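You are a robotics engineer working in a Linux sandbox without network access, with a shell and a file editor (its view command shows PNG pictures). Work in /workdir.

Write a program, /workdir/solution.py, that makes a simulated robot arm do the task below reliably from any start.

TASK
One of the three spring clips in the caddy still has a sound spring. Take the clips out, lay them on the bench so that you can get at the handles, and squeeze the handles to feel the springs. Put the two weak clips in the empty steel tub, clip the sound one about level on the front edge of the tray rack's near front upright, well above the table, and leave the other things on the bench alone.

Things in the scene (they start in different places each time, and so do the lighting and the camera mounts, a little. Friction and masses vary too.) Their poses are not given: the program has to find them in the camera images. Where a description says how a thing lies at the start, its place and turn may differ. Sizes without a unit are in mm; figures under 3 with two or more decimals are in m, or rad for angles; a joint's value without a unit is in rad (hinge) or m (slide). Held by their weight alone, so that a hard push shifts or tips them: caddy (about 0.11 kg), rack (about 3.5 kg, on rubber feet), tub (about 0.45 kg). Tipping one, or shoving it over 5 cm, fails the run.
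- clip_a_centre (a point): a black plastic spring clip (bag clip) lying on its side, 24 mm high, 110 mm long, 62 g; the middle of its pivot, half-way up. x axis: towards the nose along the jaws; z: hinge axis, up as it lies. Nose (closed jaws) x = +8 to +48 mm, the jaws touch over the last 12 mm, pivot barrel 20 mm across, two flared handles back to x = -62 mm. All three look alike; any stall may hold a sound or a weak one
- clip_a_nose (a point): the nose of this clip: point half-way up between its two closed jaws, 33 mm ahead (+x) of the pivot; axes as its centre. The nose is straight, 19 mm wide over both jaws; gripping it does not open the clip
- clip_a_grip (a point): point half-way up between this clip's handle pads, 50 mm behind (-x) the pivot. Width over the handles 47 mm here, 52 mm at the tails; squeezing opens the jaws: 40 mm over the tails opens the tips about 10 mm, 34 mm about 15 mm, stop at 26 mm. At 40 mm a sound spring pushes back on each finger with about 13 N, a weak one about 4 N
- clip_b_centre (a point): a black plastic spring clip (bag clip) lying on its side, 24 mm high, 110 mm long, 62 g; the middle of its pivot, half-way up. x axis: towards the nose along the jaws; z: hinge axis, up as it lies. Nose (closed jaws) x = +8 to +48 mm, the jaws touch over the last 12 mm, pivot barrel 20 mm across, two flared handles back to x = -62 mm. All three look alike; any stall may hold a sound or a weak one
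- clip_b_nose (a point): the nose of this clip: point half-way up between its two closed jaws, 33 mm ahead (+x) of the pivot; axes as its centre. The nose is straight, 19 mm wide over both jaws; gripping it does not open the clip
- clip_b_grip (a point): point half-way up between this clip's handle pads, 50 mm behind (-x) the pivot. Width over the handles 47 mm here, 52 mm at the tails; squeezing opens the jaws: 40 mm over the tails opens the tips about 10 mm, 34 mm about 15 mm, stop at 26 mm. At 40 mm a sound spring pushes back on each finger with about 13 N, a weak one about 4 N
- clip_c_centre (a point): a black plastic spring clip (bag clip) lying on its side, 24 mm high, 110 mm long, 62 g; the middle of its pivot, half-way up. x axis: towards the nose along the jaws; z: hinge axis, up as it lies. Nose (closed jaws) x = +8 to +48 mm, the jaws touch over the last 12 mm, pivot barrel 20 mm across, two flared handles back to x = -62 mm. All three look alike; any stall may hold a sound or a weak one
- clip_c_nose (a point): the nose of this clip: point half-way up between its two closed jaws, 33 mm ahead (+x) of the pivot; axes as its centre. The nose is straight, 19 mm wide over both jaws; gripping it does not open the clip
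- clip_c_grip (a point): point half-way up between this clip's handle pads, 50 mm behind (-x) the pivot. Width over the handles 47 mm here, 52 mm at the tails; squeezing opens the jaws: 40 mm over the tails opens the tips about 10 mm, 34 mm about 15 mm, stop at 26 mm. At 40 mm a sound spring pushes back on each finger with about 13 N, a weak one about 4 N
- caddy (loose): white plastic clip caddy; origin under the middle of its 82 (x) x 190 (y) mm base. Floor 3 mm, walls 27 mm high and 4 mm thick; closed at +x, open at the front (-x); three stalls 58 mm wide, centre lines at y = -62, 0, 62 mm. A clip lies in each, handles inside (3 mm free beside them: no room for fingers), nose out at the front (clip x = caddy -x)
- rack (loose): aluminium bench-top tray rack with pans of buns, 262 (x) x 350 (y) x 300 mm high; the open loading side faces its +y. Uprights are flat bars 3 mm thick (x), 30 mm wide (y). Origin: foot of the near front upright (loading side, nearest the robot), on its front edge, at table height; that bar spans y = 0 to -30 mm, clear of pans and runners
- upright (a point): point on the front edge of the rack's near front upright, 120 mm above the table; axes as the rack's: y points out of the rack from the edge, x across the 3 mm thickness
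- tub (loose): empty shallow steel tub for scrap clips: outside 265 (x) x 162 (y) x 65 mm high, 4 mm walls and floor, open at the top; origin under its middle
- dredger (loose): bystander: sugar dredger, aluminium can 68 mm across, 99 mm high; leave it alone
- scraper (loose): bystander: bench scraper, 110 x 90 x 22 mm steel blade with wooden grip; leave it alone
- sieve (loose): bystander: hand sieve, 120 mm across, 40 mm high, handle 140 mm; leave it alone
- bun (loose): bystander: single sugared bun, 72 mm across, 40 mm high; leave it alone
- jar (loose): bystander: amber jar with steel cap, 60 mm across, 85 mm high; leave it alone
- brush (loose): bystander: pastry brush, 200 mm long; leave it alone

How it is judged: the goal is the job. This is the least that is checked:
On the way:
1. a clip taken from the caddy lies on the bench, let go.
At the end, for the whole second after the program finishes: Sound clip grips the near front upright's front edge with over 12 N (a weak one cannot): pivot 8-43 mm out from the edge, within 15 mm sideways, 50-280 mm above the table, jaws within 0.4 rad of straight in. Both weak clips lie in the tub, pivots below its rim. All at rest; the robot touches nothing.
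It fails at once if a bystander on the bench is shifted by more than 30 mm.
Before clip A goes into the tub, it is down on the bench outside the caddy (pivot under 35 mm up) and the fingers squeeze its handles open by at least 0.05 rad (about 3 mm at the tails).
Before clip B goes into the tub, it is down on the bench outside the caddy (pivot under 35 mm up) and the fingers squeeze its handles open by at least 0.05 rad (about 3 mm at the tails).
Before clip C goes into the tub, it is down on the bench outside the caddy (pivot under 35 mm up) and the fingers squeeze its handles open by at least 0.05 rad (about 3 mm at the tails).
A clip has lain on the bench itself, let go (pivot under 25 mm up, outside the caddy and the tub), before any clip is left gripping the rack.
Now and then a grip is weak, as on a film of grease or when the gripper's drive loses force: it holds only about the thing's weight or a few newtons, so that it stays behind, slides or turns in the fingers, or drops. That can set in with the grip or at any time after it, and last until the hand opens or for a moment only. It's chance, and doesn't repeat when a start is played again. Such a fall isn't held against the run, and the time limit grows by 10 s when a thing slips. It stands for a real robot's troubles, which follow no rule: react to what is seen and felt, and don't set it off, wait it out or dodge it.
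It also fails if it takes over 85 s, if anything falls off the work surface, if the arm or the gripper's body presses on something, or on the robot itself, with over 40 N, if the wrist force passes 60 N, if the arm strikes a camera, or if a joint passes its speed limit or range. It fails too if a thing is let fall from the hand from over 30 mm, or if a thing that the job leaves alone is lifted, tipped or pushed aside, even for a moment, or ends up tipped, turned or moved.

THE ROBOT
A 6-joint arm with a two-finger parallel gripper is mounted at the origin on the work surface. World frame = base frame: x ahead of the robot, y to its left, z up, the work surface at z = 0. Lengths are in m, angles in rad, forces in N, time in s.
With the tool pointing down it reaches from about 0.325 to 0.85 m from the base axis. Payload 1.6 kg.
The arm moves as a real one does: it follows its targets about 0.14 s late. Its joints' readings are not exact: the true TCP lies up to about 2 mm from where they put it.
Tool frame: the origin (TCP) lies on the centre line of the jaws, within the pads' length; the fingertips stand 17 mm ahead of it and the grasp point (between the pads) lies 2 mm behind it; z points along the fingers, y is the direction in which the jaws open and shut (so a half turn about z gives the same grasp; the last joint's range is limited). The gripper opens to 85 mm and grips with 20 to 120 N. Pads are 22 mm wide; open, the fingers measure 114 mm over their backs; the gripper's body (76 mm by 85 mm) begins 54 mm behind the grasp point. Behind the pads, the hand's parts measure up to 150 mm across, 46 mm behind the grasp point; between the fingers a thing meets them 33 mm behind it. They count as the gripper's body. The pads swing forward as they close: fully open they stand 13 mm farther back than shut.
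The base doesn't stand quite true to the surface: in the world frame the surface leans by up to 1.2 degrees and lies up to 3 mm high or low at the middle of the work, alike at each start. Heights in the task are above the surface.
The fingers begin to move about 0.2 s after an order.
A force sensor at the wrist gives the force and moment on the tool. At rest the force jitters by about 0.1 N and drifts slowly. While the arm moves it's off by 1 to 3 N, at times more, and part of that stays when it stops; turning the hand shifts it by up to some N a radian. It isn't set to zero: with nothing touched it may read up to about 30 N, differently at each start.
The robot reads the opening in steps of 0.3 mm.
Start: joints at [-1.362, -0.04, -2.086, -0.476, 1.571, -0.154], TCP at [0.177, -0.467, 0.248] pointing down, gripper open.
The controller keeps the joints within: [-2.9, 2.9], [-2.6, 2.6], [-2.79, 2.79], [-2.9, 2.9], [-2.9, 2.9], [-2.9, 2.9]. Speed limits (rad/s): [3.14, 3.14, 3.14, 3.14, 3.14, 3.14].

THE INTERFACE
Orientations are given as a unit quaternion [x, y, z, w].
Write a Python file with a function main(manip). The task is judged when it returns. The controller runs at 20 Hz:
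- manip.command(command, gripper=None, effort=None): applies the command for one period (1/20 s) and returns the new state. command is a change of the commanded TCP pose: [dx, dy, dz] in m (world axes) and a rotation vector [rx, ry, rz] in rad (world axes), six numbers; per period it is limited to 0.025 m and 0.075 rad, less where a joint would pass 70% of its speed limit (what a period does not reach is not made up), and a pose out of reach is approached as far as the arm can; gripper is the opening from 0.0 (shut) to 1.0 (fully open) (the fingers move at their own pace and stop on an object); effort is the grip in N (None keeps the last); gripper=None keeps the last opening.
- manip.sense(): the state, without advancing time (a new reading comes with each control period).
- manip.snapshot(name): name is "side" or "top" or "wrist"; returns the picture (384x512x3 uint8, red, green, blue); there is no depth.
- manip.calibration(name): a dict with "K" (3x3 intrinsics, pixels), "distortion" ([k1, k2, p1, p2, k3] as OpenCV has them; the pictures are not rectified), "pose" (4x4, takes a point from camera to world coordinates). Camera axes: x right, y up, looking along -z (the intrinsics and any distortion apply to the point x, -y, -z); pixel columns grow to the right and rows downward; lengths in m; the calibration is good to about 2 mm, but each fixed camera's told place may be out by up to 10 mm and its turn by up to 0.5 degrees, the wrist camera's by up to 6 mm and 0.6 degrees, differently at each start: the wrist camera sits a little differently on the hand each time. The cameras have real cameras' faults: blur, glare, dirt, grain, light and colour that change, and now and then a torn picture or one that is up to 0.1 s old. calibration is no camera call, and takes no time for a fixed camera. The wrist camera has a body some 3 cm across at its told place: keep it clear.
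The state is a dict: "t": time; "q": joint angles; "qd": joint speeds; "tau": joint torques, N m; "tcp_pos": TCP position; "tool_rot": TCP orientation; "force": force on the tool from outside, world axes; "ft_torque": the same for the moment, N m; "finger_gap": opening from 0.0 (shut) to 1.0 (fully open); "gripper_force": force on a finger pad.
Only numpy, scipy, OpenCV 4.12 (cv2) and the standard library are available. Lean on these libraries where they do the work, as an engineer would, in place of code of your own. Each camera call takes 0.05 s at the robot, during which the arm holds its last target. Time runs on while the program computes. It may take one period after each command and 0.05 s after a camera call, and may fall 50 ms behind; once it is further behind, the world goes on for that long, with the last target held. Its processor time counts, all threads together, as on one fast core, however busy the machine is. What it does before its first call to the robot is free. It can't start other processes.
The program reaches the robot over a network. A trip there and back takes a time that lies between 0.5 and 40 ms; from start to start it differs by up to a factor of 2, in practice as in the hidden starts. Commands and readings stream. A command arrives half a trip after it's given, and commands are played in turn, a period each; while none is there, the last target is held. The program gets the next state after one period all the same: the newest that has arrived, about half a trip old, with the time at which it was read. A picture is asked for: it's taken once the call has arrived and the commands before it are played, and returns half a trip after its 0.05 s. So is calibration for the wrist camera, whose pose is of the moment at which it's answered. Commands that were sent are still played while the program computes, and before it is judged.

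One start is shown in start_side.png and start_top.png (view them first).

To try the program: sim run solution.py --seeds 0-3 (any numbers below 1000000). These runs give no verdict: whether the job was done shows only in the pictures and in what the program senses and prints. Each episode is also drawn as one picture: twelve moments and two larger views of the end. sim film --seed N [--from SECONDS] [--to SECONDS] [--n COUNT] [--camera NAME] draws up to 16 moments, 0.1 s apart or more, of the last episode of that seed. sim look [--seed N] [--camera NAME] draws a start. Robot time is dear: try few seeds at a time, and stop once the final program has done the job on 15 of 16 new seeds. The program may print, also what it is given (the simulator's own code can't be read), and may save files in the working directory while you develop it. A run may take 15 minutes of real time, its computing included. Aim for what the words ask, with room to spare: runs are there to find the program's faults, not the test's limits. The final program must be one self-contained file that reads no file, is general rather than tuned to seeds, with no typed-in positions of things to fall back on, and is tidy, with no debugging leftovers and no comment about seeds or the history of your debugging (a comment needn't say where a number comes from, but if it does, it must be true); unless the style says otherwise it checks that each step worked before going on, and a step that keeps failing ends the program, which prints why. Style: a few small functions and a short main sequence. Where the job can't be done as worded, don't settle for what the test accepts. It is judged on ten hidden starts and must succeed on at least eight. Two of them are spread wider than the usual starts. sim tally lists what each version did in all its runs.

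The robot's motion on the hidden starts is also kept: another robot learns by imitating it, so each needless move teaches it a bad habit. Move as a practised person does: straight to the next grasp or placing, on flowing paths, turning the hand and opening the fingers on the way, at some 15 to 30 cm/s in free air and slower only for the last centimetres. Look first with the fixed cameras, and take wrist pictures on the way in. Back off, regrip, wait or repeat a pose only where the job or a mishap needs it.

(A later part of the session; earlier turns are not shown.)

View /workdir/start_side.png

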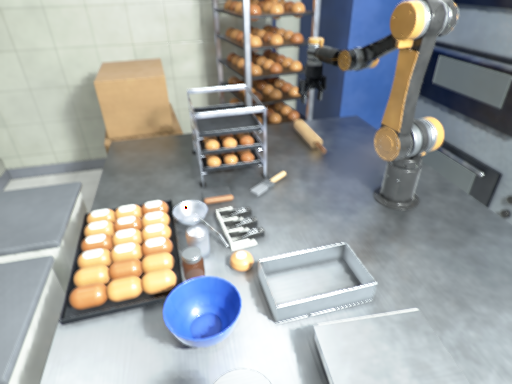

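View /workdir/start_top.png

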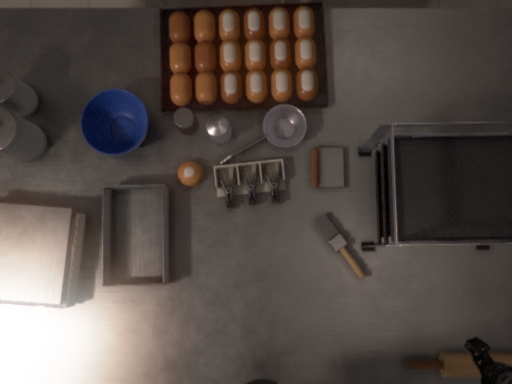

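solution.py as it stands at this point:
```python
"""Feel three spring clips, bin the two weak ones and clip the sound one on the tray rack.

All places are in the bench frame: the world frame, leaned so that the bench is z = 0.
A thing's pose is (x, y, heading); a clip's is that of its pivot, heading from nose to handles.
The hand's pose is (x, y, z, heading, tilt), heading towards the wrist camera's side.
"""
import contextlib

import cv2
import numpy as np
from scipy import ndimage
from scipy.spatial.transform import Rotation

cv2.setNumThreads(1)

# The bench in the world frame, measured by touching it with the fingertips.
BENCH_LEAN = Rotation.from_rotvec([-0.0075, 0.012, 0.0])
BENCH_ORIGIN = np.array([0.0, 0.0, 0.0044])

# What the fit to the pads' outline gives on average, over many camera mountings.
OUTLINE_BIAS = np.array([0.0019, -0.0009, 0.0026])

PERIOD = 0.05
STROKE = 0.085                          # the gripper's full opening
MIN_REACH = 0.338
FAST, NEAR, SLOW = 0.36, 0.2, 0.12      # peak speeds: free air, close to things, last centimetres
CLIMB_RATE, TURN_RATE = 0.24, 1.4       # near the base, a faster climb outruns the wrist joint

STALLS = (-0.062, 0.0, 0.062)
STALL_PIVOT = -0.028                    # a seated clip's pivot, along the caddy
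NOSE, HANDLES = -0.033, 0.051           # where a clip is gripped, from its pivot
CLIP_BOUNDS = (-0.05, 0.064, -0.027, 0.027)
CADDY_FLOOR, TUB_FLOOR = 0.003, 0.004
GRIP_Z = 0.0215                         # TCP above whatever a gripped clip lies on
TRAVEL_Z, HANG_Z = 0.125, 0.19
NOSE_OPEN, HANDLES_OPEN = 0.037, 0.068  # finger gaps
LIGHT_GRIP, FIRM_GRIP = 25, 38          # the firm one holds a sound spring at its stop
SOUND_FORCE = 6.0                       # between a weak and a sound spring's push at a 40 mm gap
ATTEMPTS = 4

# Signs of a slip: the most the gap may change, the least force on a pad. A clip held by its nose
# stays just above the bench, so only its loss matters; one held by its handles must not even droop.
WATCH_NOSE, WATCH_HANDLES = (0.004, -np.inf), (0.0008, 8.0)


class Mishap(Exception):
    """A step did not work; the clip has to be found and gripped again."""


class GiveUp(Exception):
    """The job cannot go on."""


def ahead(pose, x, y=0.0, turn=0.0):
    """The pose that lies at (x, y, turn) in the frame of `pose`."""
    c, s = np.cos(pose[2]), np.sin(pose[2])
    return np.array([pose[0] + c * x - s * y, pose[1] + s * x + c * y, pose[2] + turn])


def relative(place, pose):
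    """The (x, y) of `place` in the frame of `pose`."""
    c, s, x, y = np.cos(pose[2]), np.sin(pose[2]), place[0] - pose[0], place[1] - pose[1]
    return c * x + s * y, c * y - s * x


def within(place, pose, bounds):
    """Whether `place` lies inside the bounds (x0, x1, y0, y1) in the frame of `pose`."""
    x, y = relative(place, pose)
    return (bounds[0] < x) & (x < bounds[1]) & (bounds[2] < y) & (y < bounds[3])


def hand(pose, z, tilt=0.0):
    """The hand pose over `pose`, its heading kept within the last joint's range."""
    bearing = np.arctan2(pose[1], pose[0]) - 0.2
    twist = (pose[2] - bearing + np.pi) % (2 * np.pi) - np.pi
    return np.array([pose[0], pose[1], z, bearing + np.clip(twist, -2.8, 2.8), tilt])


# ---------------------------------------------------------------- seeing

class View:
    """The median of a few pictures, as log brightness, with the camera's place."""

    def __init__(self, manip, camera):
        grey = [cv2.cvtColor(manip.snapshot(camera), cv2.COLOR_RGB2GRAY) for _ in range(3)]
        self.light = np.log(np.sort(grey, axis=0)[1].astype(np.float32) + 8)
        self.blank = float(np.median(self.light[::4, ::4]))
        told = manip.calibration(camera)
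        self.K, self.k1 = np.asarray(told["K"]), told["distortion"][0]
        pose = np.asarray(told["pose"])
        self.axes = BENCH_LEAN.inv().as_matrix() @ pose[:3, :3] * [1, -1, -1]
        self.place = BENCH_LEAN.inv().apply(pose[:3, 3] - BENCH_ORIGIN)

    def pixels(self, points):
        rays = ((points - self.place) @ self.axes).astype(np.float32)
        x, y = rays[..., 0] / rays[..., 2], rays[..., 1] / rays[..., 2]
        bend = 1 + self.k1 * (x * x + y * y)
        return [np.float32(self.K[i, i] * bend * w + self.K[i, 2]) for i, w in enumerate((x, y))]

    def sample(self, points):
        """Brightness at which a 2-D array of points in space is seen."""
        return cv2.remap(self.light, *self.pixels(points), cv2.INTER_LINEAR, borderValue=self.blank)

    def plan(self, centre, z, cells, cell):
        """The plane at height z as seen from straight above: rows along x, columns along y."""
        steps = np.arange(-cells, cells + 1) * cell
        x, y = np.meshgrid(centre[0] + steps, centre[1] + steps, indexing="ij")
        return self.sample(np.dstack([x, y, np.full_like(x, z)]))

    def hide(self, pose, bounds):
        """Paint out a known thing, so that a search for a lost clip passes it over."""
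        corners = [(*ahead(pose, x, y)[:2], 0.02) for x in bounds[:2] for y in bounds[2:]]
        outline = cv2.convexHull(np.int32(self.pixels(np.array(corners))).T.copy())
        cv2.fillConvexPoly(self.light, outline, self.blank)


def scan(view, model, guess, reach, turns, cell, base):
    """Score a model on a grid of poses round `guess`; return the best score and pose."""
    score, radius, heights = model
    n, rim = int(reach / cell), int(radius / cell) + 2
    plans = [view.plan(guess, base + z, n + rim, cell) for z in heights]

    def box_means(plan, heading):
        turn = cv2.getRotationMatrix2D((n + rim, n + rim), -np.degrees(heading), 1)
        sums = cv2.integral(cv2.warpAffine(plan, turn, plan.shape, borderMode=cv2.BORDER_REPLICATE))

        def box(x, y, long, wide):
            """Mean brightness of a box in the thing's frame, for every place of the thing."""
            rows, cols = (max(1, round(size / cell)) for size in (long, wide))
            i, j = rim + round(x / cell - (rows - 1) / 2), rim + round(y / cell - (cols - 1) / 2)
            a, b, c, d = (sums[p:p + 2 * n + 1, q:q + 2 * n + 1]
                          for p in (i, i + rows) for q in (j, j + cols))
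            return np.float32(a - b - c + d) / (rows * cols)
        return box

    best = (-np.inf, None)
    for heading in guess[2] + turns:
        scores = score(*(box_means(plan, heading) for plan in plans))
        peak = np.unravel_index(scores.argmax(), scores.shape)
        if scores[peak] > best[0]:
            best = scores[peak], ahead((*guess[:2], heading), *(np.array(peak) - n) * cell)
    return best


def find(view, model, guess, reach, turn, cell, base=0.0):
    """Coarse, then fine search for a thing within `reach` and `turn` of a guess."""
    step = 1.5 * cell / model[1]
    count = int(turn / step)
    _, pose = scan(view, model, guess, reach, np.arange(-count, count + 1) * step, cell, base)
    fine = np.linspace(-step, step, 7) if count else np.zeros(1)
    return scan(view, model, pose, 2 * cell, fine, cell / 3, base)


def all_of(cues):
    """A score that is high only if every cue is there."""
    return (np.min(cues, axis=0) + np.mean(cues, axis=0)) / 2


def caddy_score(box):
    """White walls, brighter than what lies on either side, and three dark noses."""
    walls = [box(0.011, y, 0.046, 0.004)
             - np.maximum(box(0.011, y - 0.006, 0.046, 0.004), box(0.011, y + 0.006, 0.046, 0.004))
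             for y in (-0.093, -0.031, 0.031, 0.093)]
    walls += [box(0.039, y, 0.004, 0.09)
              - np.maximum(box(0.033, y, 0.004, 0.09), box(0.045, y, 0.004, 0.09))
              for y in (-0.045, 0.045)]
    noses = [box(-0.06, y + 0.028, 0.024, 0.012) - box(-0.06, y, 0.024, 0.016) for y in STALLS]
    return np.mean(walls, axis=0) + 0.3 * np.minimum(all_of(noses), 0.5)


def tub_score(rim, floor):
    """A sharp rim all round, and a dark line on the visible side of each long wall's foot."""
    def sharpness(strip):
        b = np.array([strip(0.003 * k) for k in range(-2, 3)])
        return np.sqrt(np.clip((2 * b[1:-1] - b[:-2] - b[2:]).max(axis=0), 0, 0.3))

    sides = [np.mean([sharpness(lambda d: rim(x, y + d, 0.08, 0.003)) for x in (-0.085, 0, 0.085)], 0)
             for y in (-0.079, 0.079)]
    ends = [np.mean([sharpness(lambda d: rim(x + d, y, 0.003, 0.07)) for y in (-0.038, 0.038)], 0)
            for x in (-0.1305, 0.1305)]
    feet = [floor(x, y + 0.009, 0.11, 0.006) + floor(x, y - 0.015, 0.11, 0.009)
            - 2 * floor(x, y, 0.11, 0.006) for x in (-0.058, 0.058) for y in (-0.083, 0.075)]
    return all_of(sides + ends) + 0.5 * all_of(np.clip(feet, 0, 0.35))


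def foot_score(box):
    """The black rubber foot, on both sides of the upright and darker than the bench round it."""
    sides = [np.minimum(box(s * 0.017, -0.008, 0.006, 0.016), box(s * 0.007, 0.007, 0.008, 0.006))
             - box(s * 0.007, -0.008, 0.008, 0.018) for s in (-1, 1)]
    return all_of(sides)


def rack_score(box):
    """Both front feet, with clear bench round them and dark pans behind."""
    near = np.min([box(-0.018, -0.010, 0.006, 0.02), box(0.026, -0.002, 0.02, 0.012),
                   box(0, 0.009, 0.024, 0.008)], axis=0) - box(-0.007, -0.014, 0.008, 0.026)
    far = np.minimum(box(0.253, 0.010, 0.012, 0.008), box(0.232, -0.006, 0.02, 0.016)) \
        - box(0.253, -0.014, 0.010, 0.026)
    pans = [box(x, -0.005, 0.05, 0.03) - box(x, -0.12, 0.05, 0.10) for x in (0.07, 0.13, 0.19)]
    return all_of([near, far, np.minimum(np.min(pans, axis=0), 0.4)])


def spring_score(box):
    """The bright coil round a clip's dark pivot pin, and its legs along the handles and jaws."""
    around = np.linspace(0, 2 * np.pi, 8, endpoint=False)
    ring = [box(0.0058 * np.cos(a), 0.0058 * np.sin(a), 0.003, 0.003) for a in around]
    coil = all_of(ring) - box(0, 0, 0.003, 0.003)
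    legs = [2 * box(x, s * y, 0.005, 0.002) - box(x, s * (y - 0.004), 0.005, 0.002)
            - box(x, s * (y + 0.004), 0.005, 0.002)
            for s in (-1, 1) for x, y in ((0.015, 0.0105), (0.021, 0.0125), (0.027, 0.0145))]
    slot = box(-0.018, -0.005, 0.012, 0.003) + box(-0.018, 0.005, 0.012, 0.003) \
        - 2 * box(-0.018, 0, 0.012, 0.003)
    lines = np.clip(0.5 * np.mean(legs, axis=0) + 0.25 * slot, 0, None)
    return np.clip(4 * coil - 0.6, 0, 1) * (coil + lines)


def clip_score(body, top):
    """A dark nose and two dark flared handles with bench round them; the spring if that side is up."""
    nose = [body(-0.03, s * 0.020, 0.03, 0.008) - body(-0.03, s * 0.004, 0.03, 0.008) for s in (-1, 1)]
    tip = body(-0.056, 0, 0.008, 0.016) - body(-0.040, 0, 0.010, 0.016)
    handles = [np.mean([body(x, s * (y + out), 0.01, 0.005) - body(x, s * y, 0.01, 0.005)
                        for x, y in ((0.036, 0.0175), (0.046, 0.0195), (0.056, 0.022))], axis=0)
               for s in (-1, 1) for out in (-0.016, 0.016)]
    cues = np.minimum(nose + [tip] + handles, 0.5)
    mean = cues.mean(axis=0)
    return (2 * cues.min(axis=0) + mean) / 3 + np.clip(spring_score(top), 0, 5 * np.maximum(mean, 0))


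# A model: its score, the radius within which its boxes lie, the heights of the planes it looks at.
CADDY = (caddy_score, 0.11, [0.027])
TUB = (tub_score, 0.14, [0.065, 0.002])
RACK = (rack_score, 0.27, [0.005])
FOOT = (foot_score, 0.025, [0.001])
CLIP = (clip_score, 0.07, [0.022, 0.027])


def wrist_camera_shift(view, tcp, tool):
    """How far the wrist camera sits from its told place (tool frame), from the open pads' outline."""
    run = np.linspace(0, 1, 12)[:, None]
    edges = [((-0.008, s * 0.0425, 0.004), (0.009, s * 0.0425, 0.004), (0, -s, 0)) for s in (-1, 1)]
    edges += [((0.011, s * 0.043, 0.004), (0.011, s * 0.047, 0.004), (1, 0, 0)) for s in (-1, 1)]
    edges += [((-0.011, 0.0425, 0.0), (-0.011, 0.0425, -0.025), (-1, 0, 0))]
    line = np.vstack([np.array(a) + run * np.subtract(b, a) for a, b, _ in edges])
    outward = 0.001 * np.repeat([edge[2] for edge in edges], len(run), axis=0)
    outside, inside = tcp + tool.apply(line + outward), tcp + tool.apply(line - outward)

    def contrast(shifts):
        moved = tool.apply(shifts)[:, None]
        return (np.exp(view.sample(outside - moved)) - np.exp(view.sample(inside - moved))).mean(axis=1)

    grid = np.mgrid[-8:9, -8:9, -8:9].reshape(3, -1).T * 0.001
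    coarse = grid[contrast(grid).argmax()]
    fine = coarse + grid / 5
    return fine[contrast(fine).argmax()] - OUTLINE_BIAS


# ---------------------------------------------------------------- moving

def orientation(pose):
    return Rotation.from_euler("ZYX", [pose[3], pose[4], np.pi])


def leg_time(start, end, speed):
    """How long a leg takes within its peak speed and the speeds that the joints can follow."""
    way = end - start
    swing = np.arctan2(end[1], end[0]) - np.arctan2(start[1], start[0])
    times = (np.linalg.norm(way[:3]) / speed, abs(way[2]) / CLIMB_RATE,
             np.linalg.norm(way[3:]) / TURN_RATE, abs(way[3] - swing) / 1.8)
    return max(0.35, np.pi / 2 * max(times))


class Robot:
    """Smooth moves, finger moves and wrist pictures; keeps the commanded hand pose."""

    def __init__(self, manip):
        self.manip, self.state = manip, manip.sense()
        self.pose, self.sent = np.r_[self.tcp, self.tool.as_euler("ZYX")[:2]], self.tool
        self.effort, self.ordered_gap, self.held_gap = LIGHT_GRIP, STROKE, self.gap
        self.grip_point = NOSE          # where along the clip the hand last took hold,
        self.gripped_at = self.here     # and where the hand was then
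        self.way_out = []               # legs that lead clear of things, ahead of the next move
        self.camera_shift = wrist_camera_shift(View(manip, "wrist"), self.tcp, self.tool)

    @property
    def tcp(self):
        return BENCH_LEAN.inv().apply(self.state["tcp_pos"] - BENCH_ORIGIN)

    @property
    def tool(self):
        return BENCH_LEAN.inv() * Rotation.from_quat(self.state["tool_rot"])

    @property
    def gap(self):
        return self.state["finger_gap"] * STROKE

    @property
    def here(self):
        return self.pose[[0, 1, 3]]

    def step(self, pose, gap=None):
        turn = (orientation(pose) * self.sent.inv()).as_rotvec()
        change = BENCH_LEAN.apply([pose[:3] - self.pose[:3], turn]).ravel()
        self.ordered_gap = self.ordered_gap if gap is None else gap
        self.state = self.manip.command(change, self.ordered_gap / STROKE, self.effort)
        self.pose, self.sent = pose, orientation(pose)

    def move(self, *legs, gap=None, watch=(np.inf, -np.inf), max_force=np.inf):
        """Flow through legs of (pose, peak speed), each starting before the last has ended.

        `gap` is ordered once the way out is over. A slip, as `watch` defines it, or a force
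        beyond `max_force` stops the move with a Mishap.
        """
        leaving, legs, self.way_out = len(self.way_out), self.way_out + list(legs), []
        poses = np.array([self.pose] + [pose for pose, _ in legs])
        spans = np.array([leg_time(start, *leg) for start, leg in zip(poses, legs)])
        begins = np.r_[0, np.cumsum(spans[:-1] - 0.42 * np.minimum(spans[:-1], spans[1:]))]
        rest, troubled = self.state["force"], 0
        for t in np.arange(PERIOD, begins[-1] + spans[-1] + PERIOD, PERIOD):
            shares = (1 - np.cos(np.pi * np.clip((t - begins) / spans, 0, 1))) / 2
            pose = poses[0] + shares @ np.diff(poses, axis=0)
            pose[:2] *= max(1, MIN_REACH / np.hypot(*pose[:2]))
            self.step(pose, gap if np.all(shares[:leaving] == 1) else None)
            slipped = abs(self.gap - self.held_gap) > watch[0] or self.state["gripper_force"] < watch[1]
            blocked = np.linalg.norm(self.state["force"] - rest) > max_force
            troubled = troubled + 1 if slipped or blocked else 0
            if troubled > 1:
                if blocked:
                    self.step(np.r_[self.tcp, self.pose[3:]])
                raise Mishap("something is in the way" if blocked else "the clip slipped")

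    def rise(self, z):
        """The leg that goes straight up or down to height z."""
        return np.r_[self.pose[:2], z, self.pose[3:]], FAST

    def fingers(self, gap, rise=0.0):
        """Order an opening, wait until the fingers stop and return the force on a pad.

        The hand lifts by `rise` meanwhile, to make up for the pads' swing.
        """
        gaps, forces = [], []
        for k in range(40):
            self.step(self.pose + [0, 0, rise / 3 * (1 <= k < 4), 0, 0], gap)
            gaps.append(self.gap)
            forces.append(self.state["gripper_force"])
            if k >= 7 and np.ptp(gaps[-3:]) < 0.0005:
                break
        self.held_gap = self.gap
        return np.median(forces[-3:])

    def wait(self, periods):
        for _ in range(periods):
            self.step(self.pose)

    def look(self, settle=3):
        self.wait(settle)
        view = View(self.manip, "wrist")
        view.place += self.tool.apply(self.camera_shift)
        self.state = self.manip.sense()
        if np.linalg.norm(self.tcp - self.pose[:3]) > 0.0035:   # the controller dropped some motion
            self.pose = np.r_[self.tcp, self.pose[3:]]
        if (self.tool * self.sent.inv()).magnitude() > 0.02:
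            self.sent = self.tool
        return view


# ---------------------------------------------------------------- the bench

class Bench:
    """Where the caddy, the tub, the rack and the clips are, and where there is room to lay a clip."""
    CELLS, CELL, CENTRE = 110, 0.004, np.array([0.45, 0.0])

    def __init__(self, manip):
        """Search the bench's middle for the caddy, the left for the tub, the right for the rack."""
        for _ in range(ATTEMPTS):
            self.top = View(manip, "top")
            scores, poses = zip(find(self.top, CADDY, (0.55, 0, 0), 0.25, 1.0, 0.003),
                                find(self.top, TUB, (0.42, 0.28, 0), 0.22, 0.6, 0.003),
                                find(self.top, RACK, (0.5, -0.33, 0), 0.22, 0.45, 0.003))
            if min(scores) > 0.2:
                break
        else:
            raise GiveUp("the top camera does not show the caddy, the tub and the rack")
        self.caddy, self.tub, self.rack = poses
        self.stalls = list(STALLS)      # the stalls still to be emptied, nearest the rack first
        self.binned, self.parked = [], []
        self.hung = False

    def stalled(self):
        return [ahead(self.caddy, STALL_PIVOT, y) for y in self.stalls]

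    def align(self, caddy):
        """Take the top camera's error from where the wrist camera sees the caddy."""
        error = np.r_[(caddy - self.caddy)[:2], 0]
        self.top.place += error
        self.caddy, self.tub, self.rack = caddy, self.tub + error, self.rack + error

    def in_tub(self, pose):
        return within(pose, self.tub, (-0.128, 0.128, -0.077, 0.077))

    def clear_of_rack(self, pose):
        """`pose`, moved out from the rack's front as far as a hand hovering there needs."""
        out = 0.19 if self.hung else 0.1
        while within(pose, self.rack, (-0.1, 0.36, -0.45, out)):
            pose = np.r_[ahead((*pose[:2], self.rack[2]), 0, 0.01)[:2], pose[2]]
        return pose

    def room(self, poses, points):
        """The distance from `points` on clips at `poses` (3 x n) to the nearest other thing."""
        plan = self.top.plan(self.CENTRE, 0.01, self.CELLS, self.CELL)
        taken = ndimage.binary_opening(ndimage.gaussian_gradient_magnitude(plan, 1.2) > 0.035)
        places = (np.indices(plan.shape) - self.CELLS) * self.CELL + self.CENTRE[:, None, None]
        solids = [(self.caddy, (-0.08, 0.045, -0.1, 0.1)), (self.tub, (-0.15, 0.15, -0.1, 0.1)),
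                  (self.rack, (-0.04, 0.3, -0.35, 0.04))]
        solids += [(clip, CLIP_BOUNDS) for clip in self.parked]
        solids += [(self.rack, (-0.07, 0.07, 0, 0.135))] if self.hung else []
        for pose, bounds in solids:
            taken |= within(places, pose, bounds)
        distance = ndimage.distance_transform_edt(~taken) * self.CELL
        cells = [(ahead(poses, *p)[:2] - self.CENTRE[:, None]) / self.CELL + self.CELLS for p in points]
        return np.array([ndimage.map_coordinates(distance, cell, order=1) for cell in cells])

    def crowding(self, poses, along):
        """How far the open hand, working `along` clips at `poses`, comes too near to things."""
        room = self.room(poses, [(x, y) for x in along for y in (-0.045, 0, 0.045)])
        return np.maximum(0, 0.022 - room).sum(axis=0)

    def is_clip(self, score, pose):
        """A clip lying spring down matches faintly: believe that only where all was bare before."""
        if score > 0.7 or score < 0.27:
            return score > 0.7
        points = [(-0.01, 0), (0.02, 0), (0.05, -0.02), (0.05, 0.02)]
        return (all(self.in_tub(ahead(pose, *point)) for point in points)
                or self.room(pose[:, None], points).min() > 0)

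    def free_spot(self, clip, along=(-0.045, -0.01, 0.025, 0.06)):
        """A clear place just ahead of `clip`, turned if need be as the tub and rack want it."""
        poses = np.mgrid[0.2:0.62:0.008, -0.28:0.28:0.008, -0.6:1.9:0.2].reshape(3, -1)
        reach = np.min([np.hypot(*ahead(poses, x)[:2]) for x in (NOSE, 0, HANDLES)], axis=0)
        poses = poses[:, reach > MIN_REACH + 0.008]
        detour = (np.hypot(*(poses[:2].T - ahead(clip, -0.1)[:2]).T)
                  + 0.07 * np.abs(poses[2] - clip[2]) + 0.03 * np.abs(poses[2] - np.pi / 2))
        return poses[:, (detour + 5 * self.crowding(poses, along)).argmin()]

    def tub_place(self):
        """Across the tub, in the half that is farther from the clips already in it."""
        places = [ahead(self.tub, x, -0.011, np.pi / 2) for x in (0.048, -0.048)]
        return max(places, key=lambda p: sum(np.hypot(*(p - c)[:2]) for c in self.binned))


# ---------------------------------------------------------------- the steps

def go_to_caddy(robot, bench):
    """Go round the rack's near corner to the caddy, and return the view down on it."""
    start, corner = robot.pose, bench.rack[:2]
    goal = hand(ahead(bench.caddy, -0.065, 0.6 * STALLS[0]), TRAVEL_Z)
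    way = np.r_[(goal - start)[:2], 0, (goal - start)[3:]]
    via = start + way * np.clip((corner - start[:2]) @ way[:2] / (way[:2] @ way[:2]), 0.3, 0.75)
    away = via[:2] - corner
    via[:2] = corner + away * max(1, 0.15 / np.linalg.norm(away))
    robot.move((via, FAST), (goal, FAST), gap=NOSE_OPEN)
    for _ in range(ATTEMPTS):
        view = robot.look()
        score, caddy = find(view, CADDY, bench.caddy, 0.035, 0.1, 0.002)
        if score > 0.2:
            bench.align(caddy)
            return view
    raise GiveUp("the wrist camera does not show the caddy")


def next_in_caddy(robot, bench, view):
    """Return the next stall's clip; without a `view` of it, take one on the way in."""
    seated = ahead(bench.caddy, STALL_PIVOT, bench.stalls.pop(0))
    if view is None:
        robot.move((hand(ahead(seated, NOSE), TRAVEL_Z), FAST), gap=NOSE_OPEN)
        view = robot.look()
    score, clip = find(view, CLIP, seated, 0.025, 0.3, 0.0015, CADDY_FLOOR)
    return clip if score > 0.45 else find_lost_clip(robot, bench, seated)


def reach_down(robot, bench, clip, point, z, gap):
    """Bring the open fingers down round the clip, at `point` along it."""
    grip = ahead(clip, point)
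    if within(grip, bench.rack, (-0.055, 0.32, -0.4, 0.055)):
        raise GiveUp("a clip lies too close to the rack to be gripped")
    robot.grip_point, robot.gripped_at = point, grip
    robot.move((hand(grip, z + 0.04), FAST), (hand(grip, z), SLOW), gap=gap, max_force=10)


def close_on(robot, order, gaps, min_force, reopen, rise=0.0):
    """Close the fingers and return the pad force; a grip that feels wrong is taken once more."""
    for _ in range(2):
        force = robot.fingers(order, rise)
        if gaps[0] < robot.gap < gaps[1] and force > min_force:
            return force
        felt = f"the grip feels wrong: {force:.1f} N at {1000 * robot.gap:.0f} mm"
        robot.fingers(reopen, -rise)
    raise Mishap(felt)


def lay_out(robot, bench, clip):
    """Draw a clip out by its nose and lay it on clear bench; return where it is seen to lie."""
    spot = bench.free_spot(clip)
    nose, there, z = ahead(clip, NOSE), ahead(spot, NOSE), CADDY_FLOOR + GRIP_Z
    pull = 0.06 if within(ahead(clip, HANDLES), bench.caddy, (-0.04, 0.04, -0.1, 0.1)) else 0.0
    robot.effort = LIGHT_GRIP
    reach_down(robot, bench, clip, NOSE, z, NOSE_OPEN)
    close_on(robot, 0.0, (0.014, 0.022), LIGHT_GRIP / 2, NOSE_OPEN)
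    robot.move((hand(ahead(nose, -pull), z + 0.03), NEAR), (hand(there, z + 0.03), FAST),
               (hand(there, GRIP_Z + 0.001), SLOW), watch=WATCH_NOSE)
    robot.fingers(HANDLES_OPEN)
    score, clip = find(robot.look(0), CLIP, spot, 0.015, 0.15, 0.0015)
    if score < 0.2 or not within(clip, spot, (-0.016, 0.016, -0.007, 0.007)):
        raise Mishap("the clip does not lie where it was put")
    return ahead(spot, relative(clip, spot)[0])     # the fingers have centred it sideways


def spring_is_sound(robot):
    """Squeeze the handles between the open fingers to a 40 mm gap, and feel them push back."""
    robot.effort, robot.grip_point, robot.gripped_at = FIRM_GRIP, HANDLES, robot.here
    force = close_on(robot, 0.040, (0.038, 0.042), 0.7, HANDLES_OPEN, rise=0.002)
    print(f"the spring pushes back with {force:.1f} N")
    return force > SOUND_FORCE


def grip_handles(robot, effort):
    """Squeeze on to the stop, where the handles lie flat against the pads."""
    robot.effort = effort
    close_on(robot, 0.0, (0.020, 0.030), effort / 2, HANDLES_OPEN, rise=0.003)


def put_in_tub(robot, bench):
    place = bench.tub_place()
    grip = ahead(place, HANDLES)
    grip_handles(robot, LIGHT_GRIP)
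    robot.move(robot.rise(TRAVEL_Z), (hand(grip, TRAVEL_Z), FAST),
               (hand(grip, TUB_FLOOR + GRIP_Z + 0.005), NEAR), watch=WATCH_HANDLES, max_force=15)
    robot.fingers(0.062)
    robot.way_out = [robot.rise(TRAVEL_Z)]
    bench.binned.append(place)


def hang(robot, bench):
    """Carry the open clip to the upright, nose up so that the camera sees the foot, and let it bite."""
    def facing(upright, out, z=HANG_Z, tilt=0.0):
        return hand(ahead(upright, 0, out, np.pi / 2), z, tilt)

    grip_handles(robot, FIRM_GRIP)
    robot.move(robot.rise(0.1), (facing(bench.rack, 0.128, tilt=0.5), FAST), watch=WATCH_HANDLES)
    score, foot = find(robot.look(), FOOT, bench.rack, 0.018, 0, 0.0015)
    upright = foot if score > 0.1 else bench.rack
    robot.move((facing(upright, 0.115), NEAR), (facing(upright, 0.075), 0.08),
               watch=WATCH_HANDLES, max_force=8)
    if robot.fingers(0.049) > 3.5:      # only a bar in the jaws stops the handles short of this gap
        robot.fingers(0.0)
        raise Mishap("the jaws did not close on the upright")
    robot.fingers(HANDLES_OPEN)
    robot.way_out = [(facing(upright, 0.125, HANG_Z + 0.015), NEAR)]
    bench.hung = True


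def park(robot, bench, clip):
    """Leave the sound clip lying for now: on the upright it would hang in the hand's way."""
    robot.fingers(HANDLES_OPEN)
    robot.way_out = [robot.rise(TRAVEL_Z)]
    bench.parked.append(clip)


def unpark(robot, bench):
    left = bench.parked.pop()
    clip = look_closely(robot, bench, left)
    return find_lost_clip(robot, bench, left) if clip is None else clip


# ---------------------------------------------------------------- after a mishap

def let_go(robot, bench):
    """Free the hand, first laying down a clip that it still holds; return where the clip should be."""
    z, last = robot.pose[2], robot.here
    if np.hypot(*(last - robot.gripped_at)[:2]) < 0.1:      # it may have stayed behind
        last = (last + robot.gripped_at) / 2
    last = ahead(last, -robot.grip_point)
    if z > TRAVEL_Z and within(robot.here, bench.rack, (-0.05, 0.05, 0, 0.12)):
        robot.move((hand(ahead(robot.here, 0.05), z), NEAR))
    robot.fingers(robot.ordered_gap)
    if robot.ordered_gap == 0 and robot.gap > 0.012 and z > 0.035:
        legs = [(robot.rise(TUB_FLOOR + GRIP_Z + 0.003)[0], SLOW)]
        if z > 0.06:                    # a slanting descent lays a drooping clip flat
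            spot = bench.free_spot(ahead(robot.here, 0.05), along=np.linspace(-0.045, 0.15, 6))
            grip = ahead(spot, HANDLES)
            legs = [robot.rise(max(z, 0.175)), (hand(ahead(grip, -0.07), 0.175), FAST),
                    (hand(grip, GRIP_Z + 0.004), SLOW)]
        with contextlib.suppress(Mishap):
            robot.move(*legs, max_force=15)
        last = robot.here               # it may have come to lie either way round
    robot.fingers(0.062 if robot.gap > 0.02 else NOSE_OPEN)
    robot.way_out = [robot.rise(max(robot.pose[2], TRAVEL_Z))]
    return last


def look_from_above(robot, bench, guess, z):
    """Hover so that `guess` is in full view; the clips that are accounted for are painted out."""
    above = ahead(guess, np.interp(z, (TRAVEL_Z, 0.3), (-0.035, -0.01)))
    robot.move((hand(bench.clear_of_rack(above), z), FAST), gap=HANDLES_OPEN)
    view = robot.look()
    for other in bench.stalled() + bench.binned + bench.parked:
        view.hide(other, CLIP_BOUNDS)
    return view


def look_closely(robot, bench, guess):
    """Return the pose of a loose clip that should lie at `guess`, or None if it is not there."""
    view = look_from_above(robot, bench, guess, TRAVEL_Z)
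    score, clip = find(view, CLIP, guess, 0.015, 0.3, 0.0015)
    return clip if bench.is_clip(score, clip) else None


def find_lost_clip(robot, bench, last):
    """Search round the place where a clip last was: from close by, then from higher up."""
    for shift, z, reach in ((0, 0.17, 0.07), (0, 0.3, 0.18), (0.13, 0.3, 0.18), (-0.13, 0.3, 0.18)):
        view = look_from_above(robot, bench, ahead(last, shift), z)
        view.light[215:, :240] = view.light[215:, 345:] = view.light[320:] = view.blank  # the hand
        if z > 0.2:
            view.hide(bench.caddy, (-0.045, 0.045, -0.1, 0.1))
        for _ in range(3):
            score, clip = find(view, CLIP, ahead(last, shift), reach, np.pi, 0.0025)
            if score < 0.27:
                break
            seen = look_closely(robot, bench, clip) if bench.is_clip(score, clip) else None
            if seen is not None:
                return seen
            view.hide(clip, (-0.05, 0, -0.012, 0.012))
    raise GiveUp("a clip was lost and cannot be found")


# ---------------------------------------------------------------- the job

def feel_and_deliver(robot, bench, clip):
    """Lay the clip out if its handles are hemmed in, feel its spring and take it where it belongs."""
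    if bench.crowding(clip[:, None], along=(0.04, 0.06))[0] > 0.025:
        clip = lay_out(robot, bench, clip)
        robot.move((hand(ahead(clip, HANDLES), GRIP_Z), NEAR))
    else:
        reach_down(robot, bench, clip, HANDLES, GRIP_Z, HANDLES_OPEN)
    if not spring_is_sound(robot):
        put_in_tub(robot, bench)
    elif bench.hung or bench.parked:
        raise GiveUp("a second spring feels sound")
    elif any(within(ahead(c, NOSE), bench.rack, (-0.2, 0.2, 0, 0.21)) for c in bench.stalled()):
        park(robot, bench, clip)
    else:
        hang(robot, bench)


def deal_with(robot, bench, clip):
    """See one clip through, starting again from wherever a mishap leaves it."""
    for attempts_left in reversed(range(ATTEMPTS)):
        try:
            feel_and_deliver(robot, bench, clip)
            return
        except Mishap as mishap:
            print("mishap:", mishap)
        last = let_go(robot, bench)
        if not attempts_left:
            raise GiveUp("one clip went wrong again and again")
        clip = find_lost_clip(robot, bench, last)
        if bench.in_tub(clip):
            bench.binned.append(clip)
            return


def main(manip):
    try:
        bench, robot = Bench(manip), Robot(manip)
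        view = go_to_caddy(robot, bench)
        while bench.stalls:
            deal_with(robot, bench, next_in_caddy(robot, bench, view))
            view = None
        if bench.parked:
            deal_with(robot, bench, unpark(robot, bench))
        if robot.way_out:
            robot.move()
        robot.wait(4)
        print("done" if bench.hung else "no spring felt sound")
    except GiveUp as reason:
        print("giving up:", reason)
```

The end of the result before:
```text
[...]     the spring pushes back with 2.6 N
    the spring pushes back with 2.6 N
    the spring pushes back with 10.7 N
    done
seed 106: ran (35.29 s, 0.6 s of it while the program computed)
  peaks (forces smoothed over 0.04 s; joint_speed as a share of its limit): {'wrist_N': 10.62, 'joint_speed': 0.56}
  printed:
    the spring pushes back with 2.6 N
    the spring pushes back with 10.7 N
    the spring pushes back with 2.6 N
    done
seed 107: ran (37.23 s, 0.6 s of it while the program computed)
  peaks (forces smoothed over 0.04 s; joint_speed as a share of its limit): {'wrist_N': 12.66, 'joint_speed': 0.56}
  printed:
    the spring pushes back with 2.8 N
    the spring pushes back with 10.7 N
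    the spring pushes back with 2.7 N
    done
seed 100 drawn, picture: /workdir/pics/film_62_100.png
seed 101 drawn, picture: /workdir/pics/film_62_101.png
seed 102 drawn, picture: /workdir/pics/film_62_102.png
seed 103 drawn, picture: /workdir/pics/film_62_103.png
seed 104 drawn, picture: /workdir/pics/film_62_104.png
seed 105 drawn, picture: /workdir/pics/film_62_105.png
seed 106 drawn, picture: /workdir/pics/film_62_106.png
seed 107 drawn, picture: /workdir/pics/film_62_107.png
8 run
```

```bash
cd /workdir; cat > dev/ends.py <<'E'
import cv2,numpy as np,sys,glob
I=[cv2.imread(sorted(glob.glob('/workdir/pics/film_*_%s.png'%i))[-1])[675:,600:][60:400,40:] for i in sys.argv[1:]]
I=[np.clip(a*(120/np.median(a)),0,255).astype(np.uint8) for a in I]; I+=[I[0]*0]*(-len(I)%3)
cv2.imwrite('/workdir/data/m1.png',np.vstack([np.hstack(I[r:r+3]) for r in range(0,len(I),3)]))
E
python3 dev/ends.py $(seq 100 107); sim film --seed 105 --from 32.5 --to 37.8 --n 8 --camera wrist; sim film --seed 101 --from 10 --to 17 --n 4 --camera side
```

View /workdir/data/m1.png

```text
picture: /workdir/pics/part_3_105.png
picture: /workdir/pics/part_4_101.png
```

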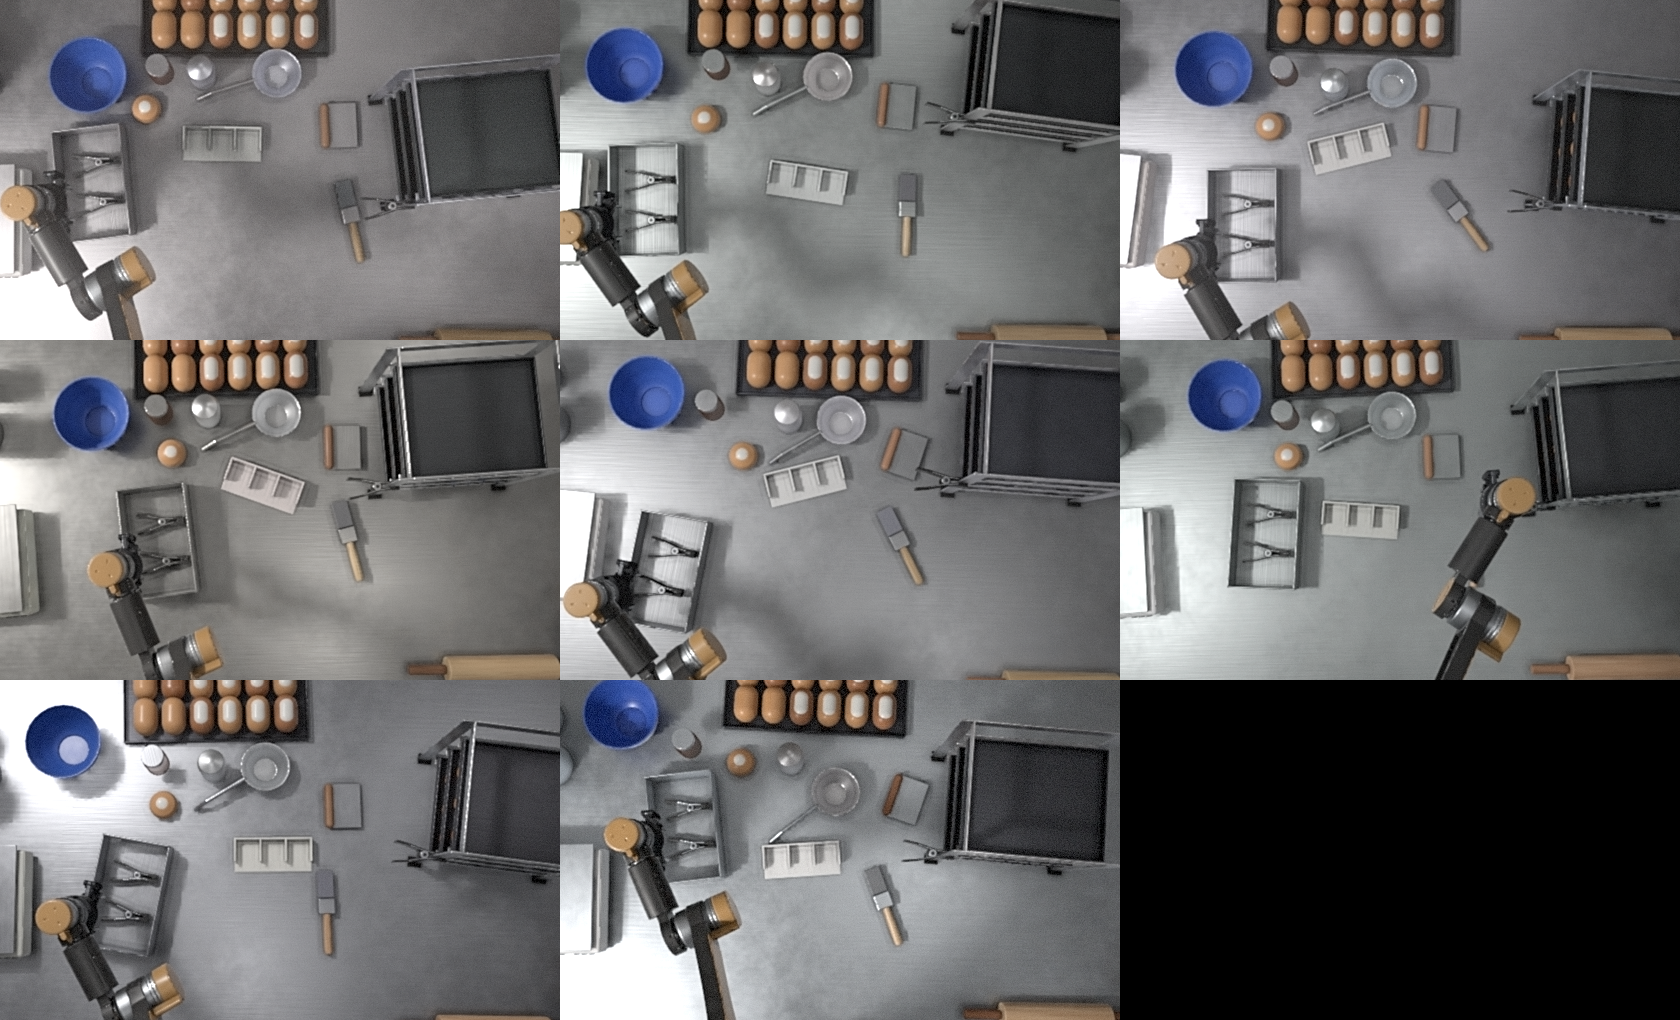

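```bash
cd /workdir; cat > dev/meas.py <<'E'
import sys; sys.path.insert(0,'/workdir'); sys.dont_write_bytecode=True
import solution as S, numpy as np, cv2
keep={}; _h=S.hang; _f=S.find
def hang(r,b): keep['r'],keep['b']=r,b; return _h(r,b)
def find(v,m,*a):
    x=_f(v,m,*a)
    if m is S.FOOT: keep['u']=x[1]
    return x
S.hang,S.find=hang,find
def main(m):
    S.main(m); r,u=keep['r'],keep['u']
    r.move(r.rise(.3),(S.hand(S.ahead(u,-.14,.12,0),.3),.3),(S.hand(S.ahead(u,-.13,.05,0),.23,-.0),.2))
    r.move((S.hand(S.ahead(u,-.12,.05,0),.24,-.75),.2)); v=r.look(6)
    g=np.mgrid[.30:.10:-.0004,.13:-.06:-.0004]; P=S.ahead(u,0*g[0],g[1],0*g[0]); a=v.sample(np.dstack([P[0],P[1],g[0]]))
    a=cv2.cvtColor(np.clip((a-np.median(a))*110+140,0,255).astype(np.uint8),8)
    for y in (0,.025,.087,-.023):
        for z in (.1685+.0,.1925+.0): cv2.circle(a,(int((.13-y)/.0004),int((.3-(z+.012-.0015))/.0004)),2,(0,0,255),-1)
    cv2.imwrite('data/meas.png',a)
E
sim run dev/meas.py --seeds 101; for s in 103 105 106 107; do sim look --seed $s --camera top; done | awk '{print $2}' > /tmp/l; python3 - <<'E'
import cv2,numpy as np,glob
o=[]
for s,f in zip((103,105,106,107),open('/tmp/l').read().split()):
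    a=cv2.resize(cv2.imread(f,0),(600,450)).astype(float); b=cv2.imread(glob.glob('/workdir/pics/film_62_%d.png'%s)[0],0)[675:,600:].astype(float)
    n=lambda x:np.clip(x/cv2.GaussianBlur(x,(0,0),25)*128,0,255)
    o.append(np.dstack([n(a),n(a),n(b)]).astype(np.uint8)[40:360])
m=cv2.imread('/workdir/data/meas.png'); L=np.vstack([np.hstack(o[:2]),np.hstack(o[2:])])
cv2.imwrite('/workdir/data/m0.png',np.hstack([L,cv2.copyMakeBorder(m,0,640-m.shape[0],0,0,0)]))
E
```

View /workdir/data/m0.png

```text
seed 101: ran (42.63 s, 0.68 s of it while the program computed)
  peaks (forces smoothed over 0.04 s; joint_speed as a share of its limit): {'wrist_N': 9.6, 'joint_speed': 0.68}
  printed:
    the spring pushes back with 10.7 N
    the spring pushes back with 2.8 N
    the spring pushes back with 2.8 N
    done
seed 101 drawn, picture: /workdir/pics/film_63_101.png
1 run
```

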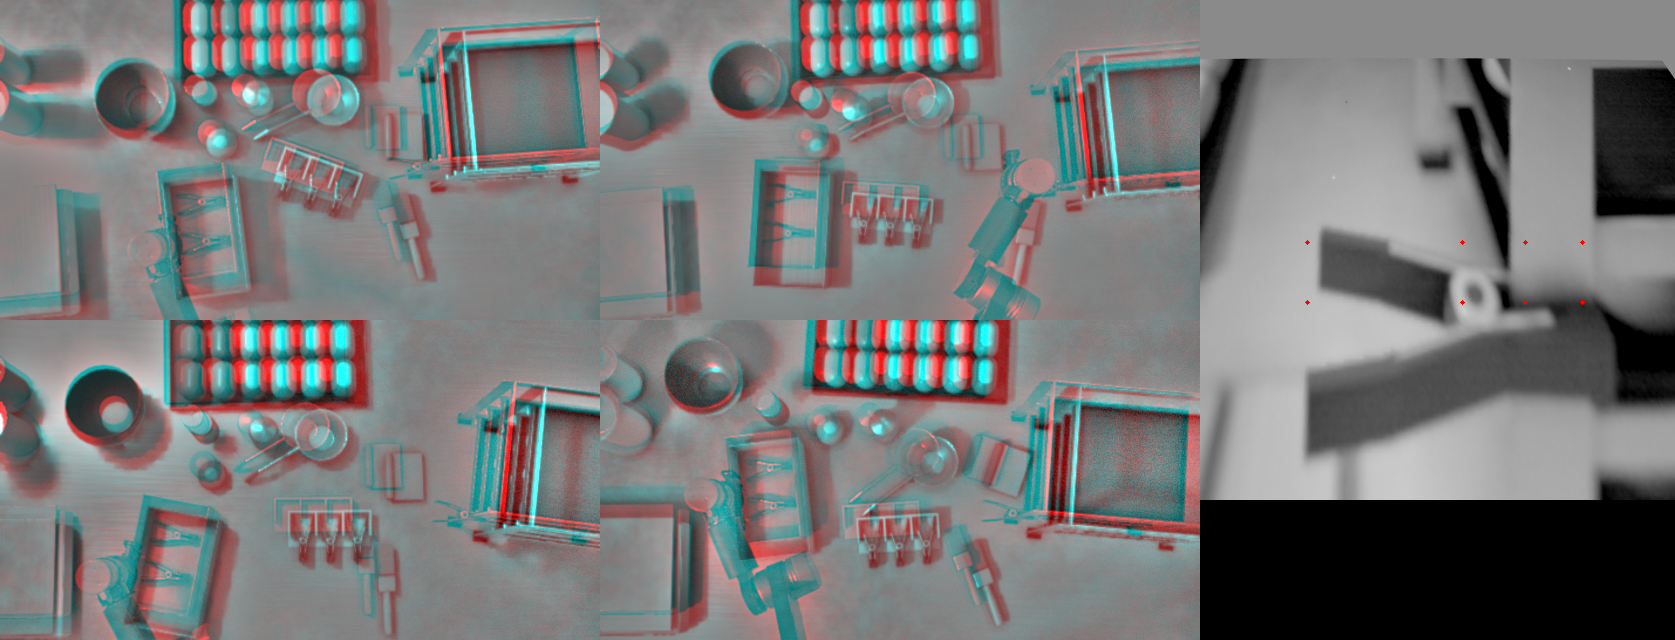

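```bash
cd /workdir; sed -i "s#cv2.imwrite('data/meas.png',a)#import time; cv2.imwrite('data/meas_%d.png'%time.time_ns(),a)#" dev/meas.py; sim run dev/meas.py --seeds 30-32 | grep -E "seed|peaks|mishap|done|giv"; python3 -c "
import cv2,glob,numpy as np
cv2.imwrite('data/m0.png',np.hstack([cv2.imread(f) for f in sorted(glob.glob('data/meas_*.png'))]))"; sim film --seed 106 --from 0 --to 35.2 --n 2 --camera top
```

View /workdir/data/m0.png

```text
seed 30: ran (40.41 s, 0.61 s of it while the program computed)
  peaks (forces smoothed over 0.04 s; joint_speed as a share of its limit): {'wrist_N': 7.22, 'joint_speed': 0.69}
    done
seed 31: ran (39.94 s, 0.6 s of it while the program computed)
  peaks (forces smoothed over 0.04 s; joint_speed as a share of its limit): {'wrist_N': 8.84, 'joint_speed': 0.48}
    done
seed 32: ran (43.88 s, 0.62 s of it while the program computed)
  peaks (forces smoothed over 0.04 s; joint_speed as a share of its limit): {'wrist_N': 8.67, 'joint_speed': 0.56}
    done
seed 30 drawn, picture: /workdir/pics/film_66_30.png
seed 31 drawn, picture: /workdir/pics/film_66_31.png
seed 32 drawn, picture: /workdir/pics/film_66_32.png
picture: /workdir/pics/part_5_106.png
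```

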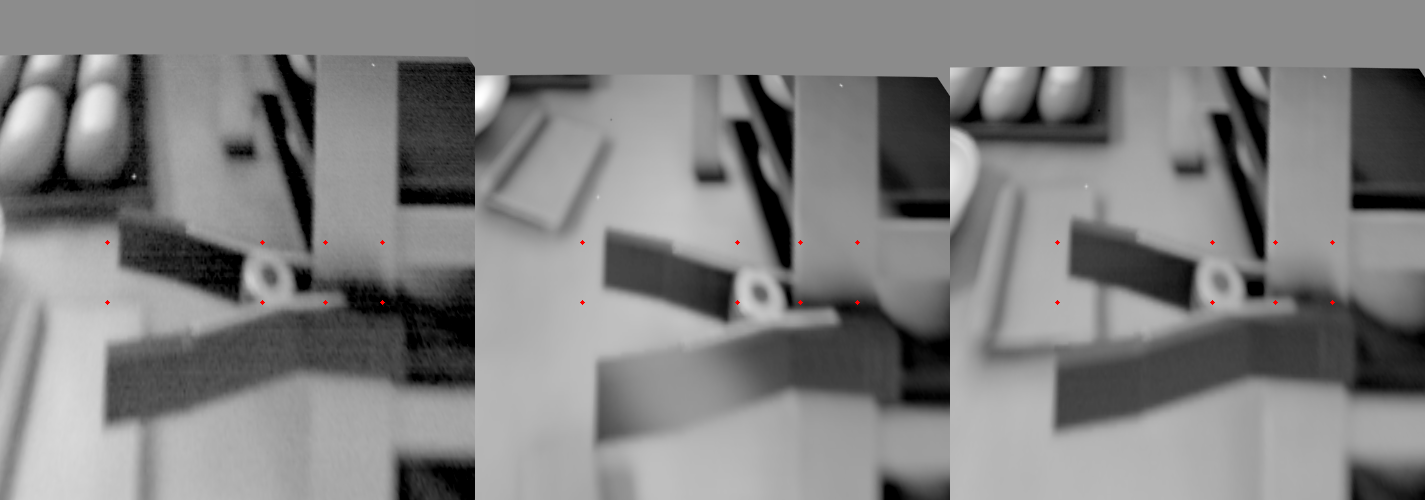

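```bash
cd /workdir; sed -i 's/facing(bench.rack, 0.128, tilt/facing(bench.rack, 0.13, tilt/; s/facing(upright, 0.115), NEAR), (facing(upright, 0.075)/facing(upright, 0.12), NEAR), (facing(upright, 0.082)/; s/facing(upright, 0.125, HANG/facing(upright, 0.132, HANG/' solution.py; grep -n "facing(" solution.py; rm data/meas_*; sim run dev/meas.py --seeds 31,33 | grep -E "seed|peaks|mishap|done|giv"; python3 -c "
import cv2,glob,numpy as np
cv2.imwrite('data/m0.png',np.hstack([cv2.imread(f) for f in sorted(glob.glob('data/meas_*.png'))]))"
```

View /workdir/data/m0.png

View /workdir/pics/part_5_106.png

```text
544:    def facing(upright, out, z=HANG_Z, tilt=0.0):
548:    robot.move(robot.rise(0.1), (facing(bench.rack, 0.13, tilt=0.5), FAST), watch=WATCH_HANDLES)
551:    robot.move((facing(upright, 0.12), NEAR), (facing(upright, 0.082), 0.08),
557:    robot.way_out = [(facing(upright, 0.132, HANG_Z + 0.015), NEAR)]
seed 31: ran (39.89 s, 0.6 s of it while the program computed)
  peaks (forces smoothed over 0.04 s; joint_speed as a share of its limit): {'wrist_N': 8.83, 'joint_speed': 0.48}
    done
seed 33: ran (42.91 s, 0.58 s of it while the program computed)
  peaks (forces smoothed over 0.04 s; joint_speed as a share of its limit): {'wrist_N': 7.07, 'joint_speed': 0.53}
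    done
seed 31 drawn, picture: /workdir/pics/film_68_31.png
seed 33 drawn, picture: /workdir/pics/film_68_33.png
```

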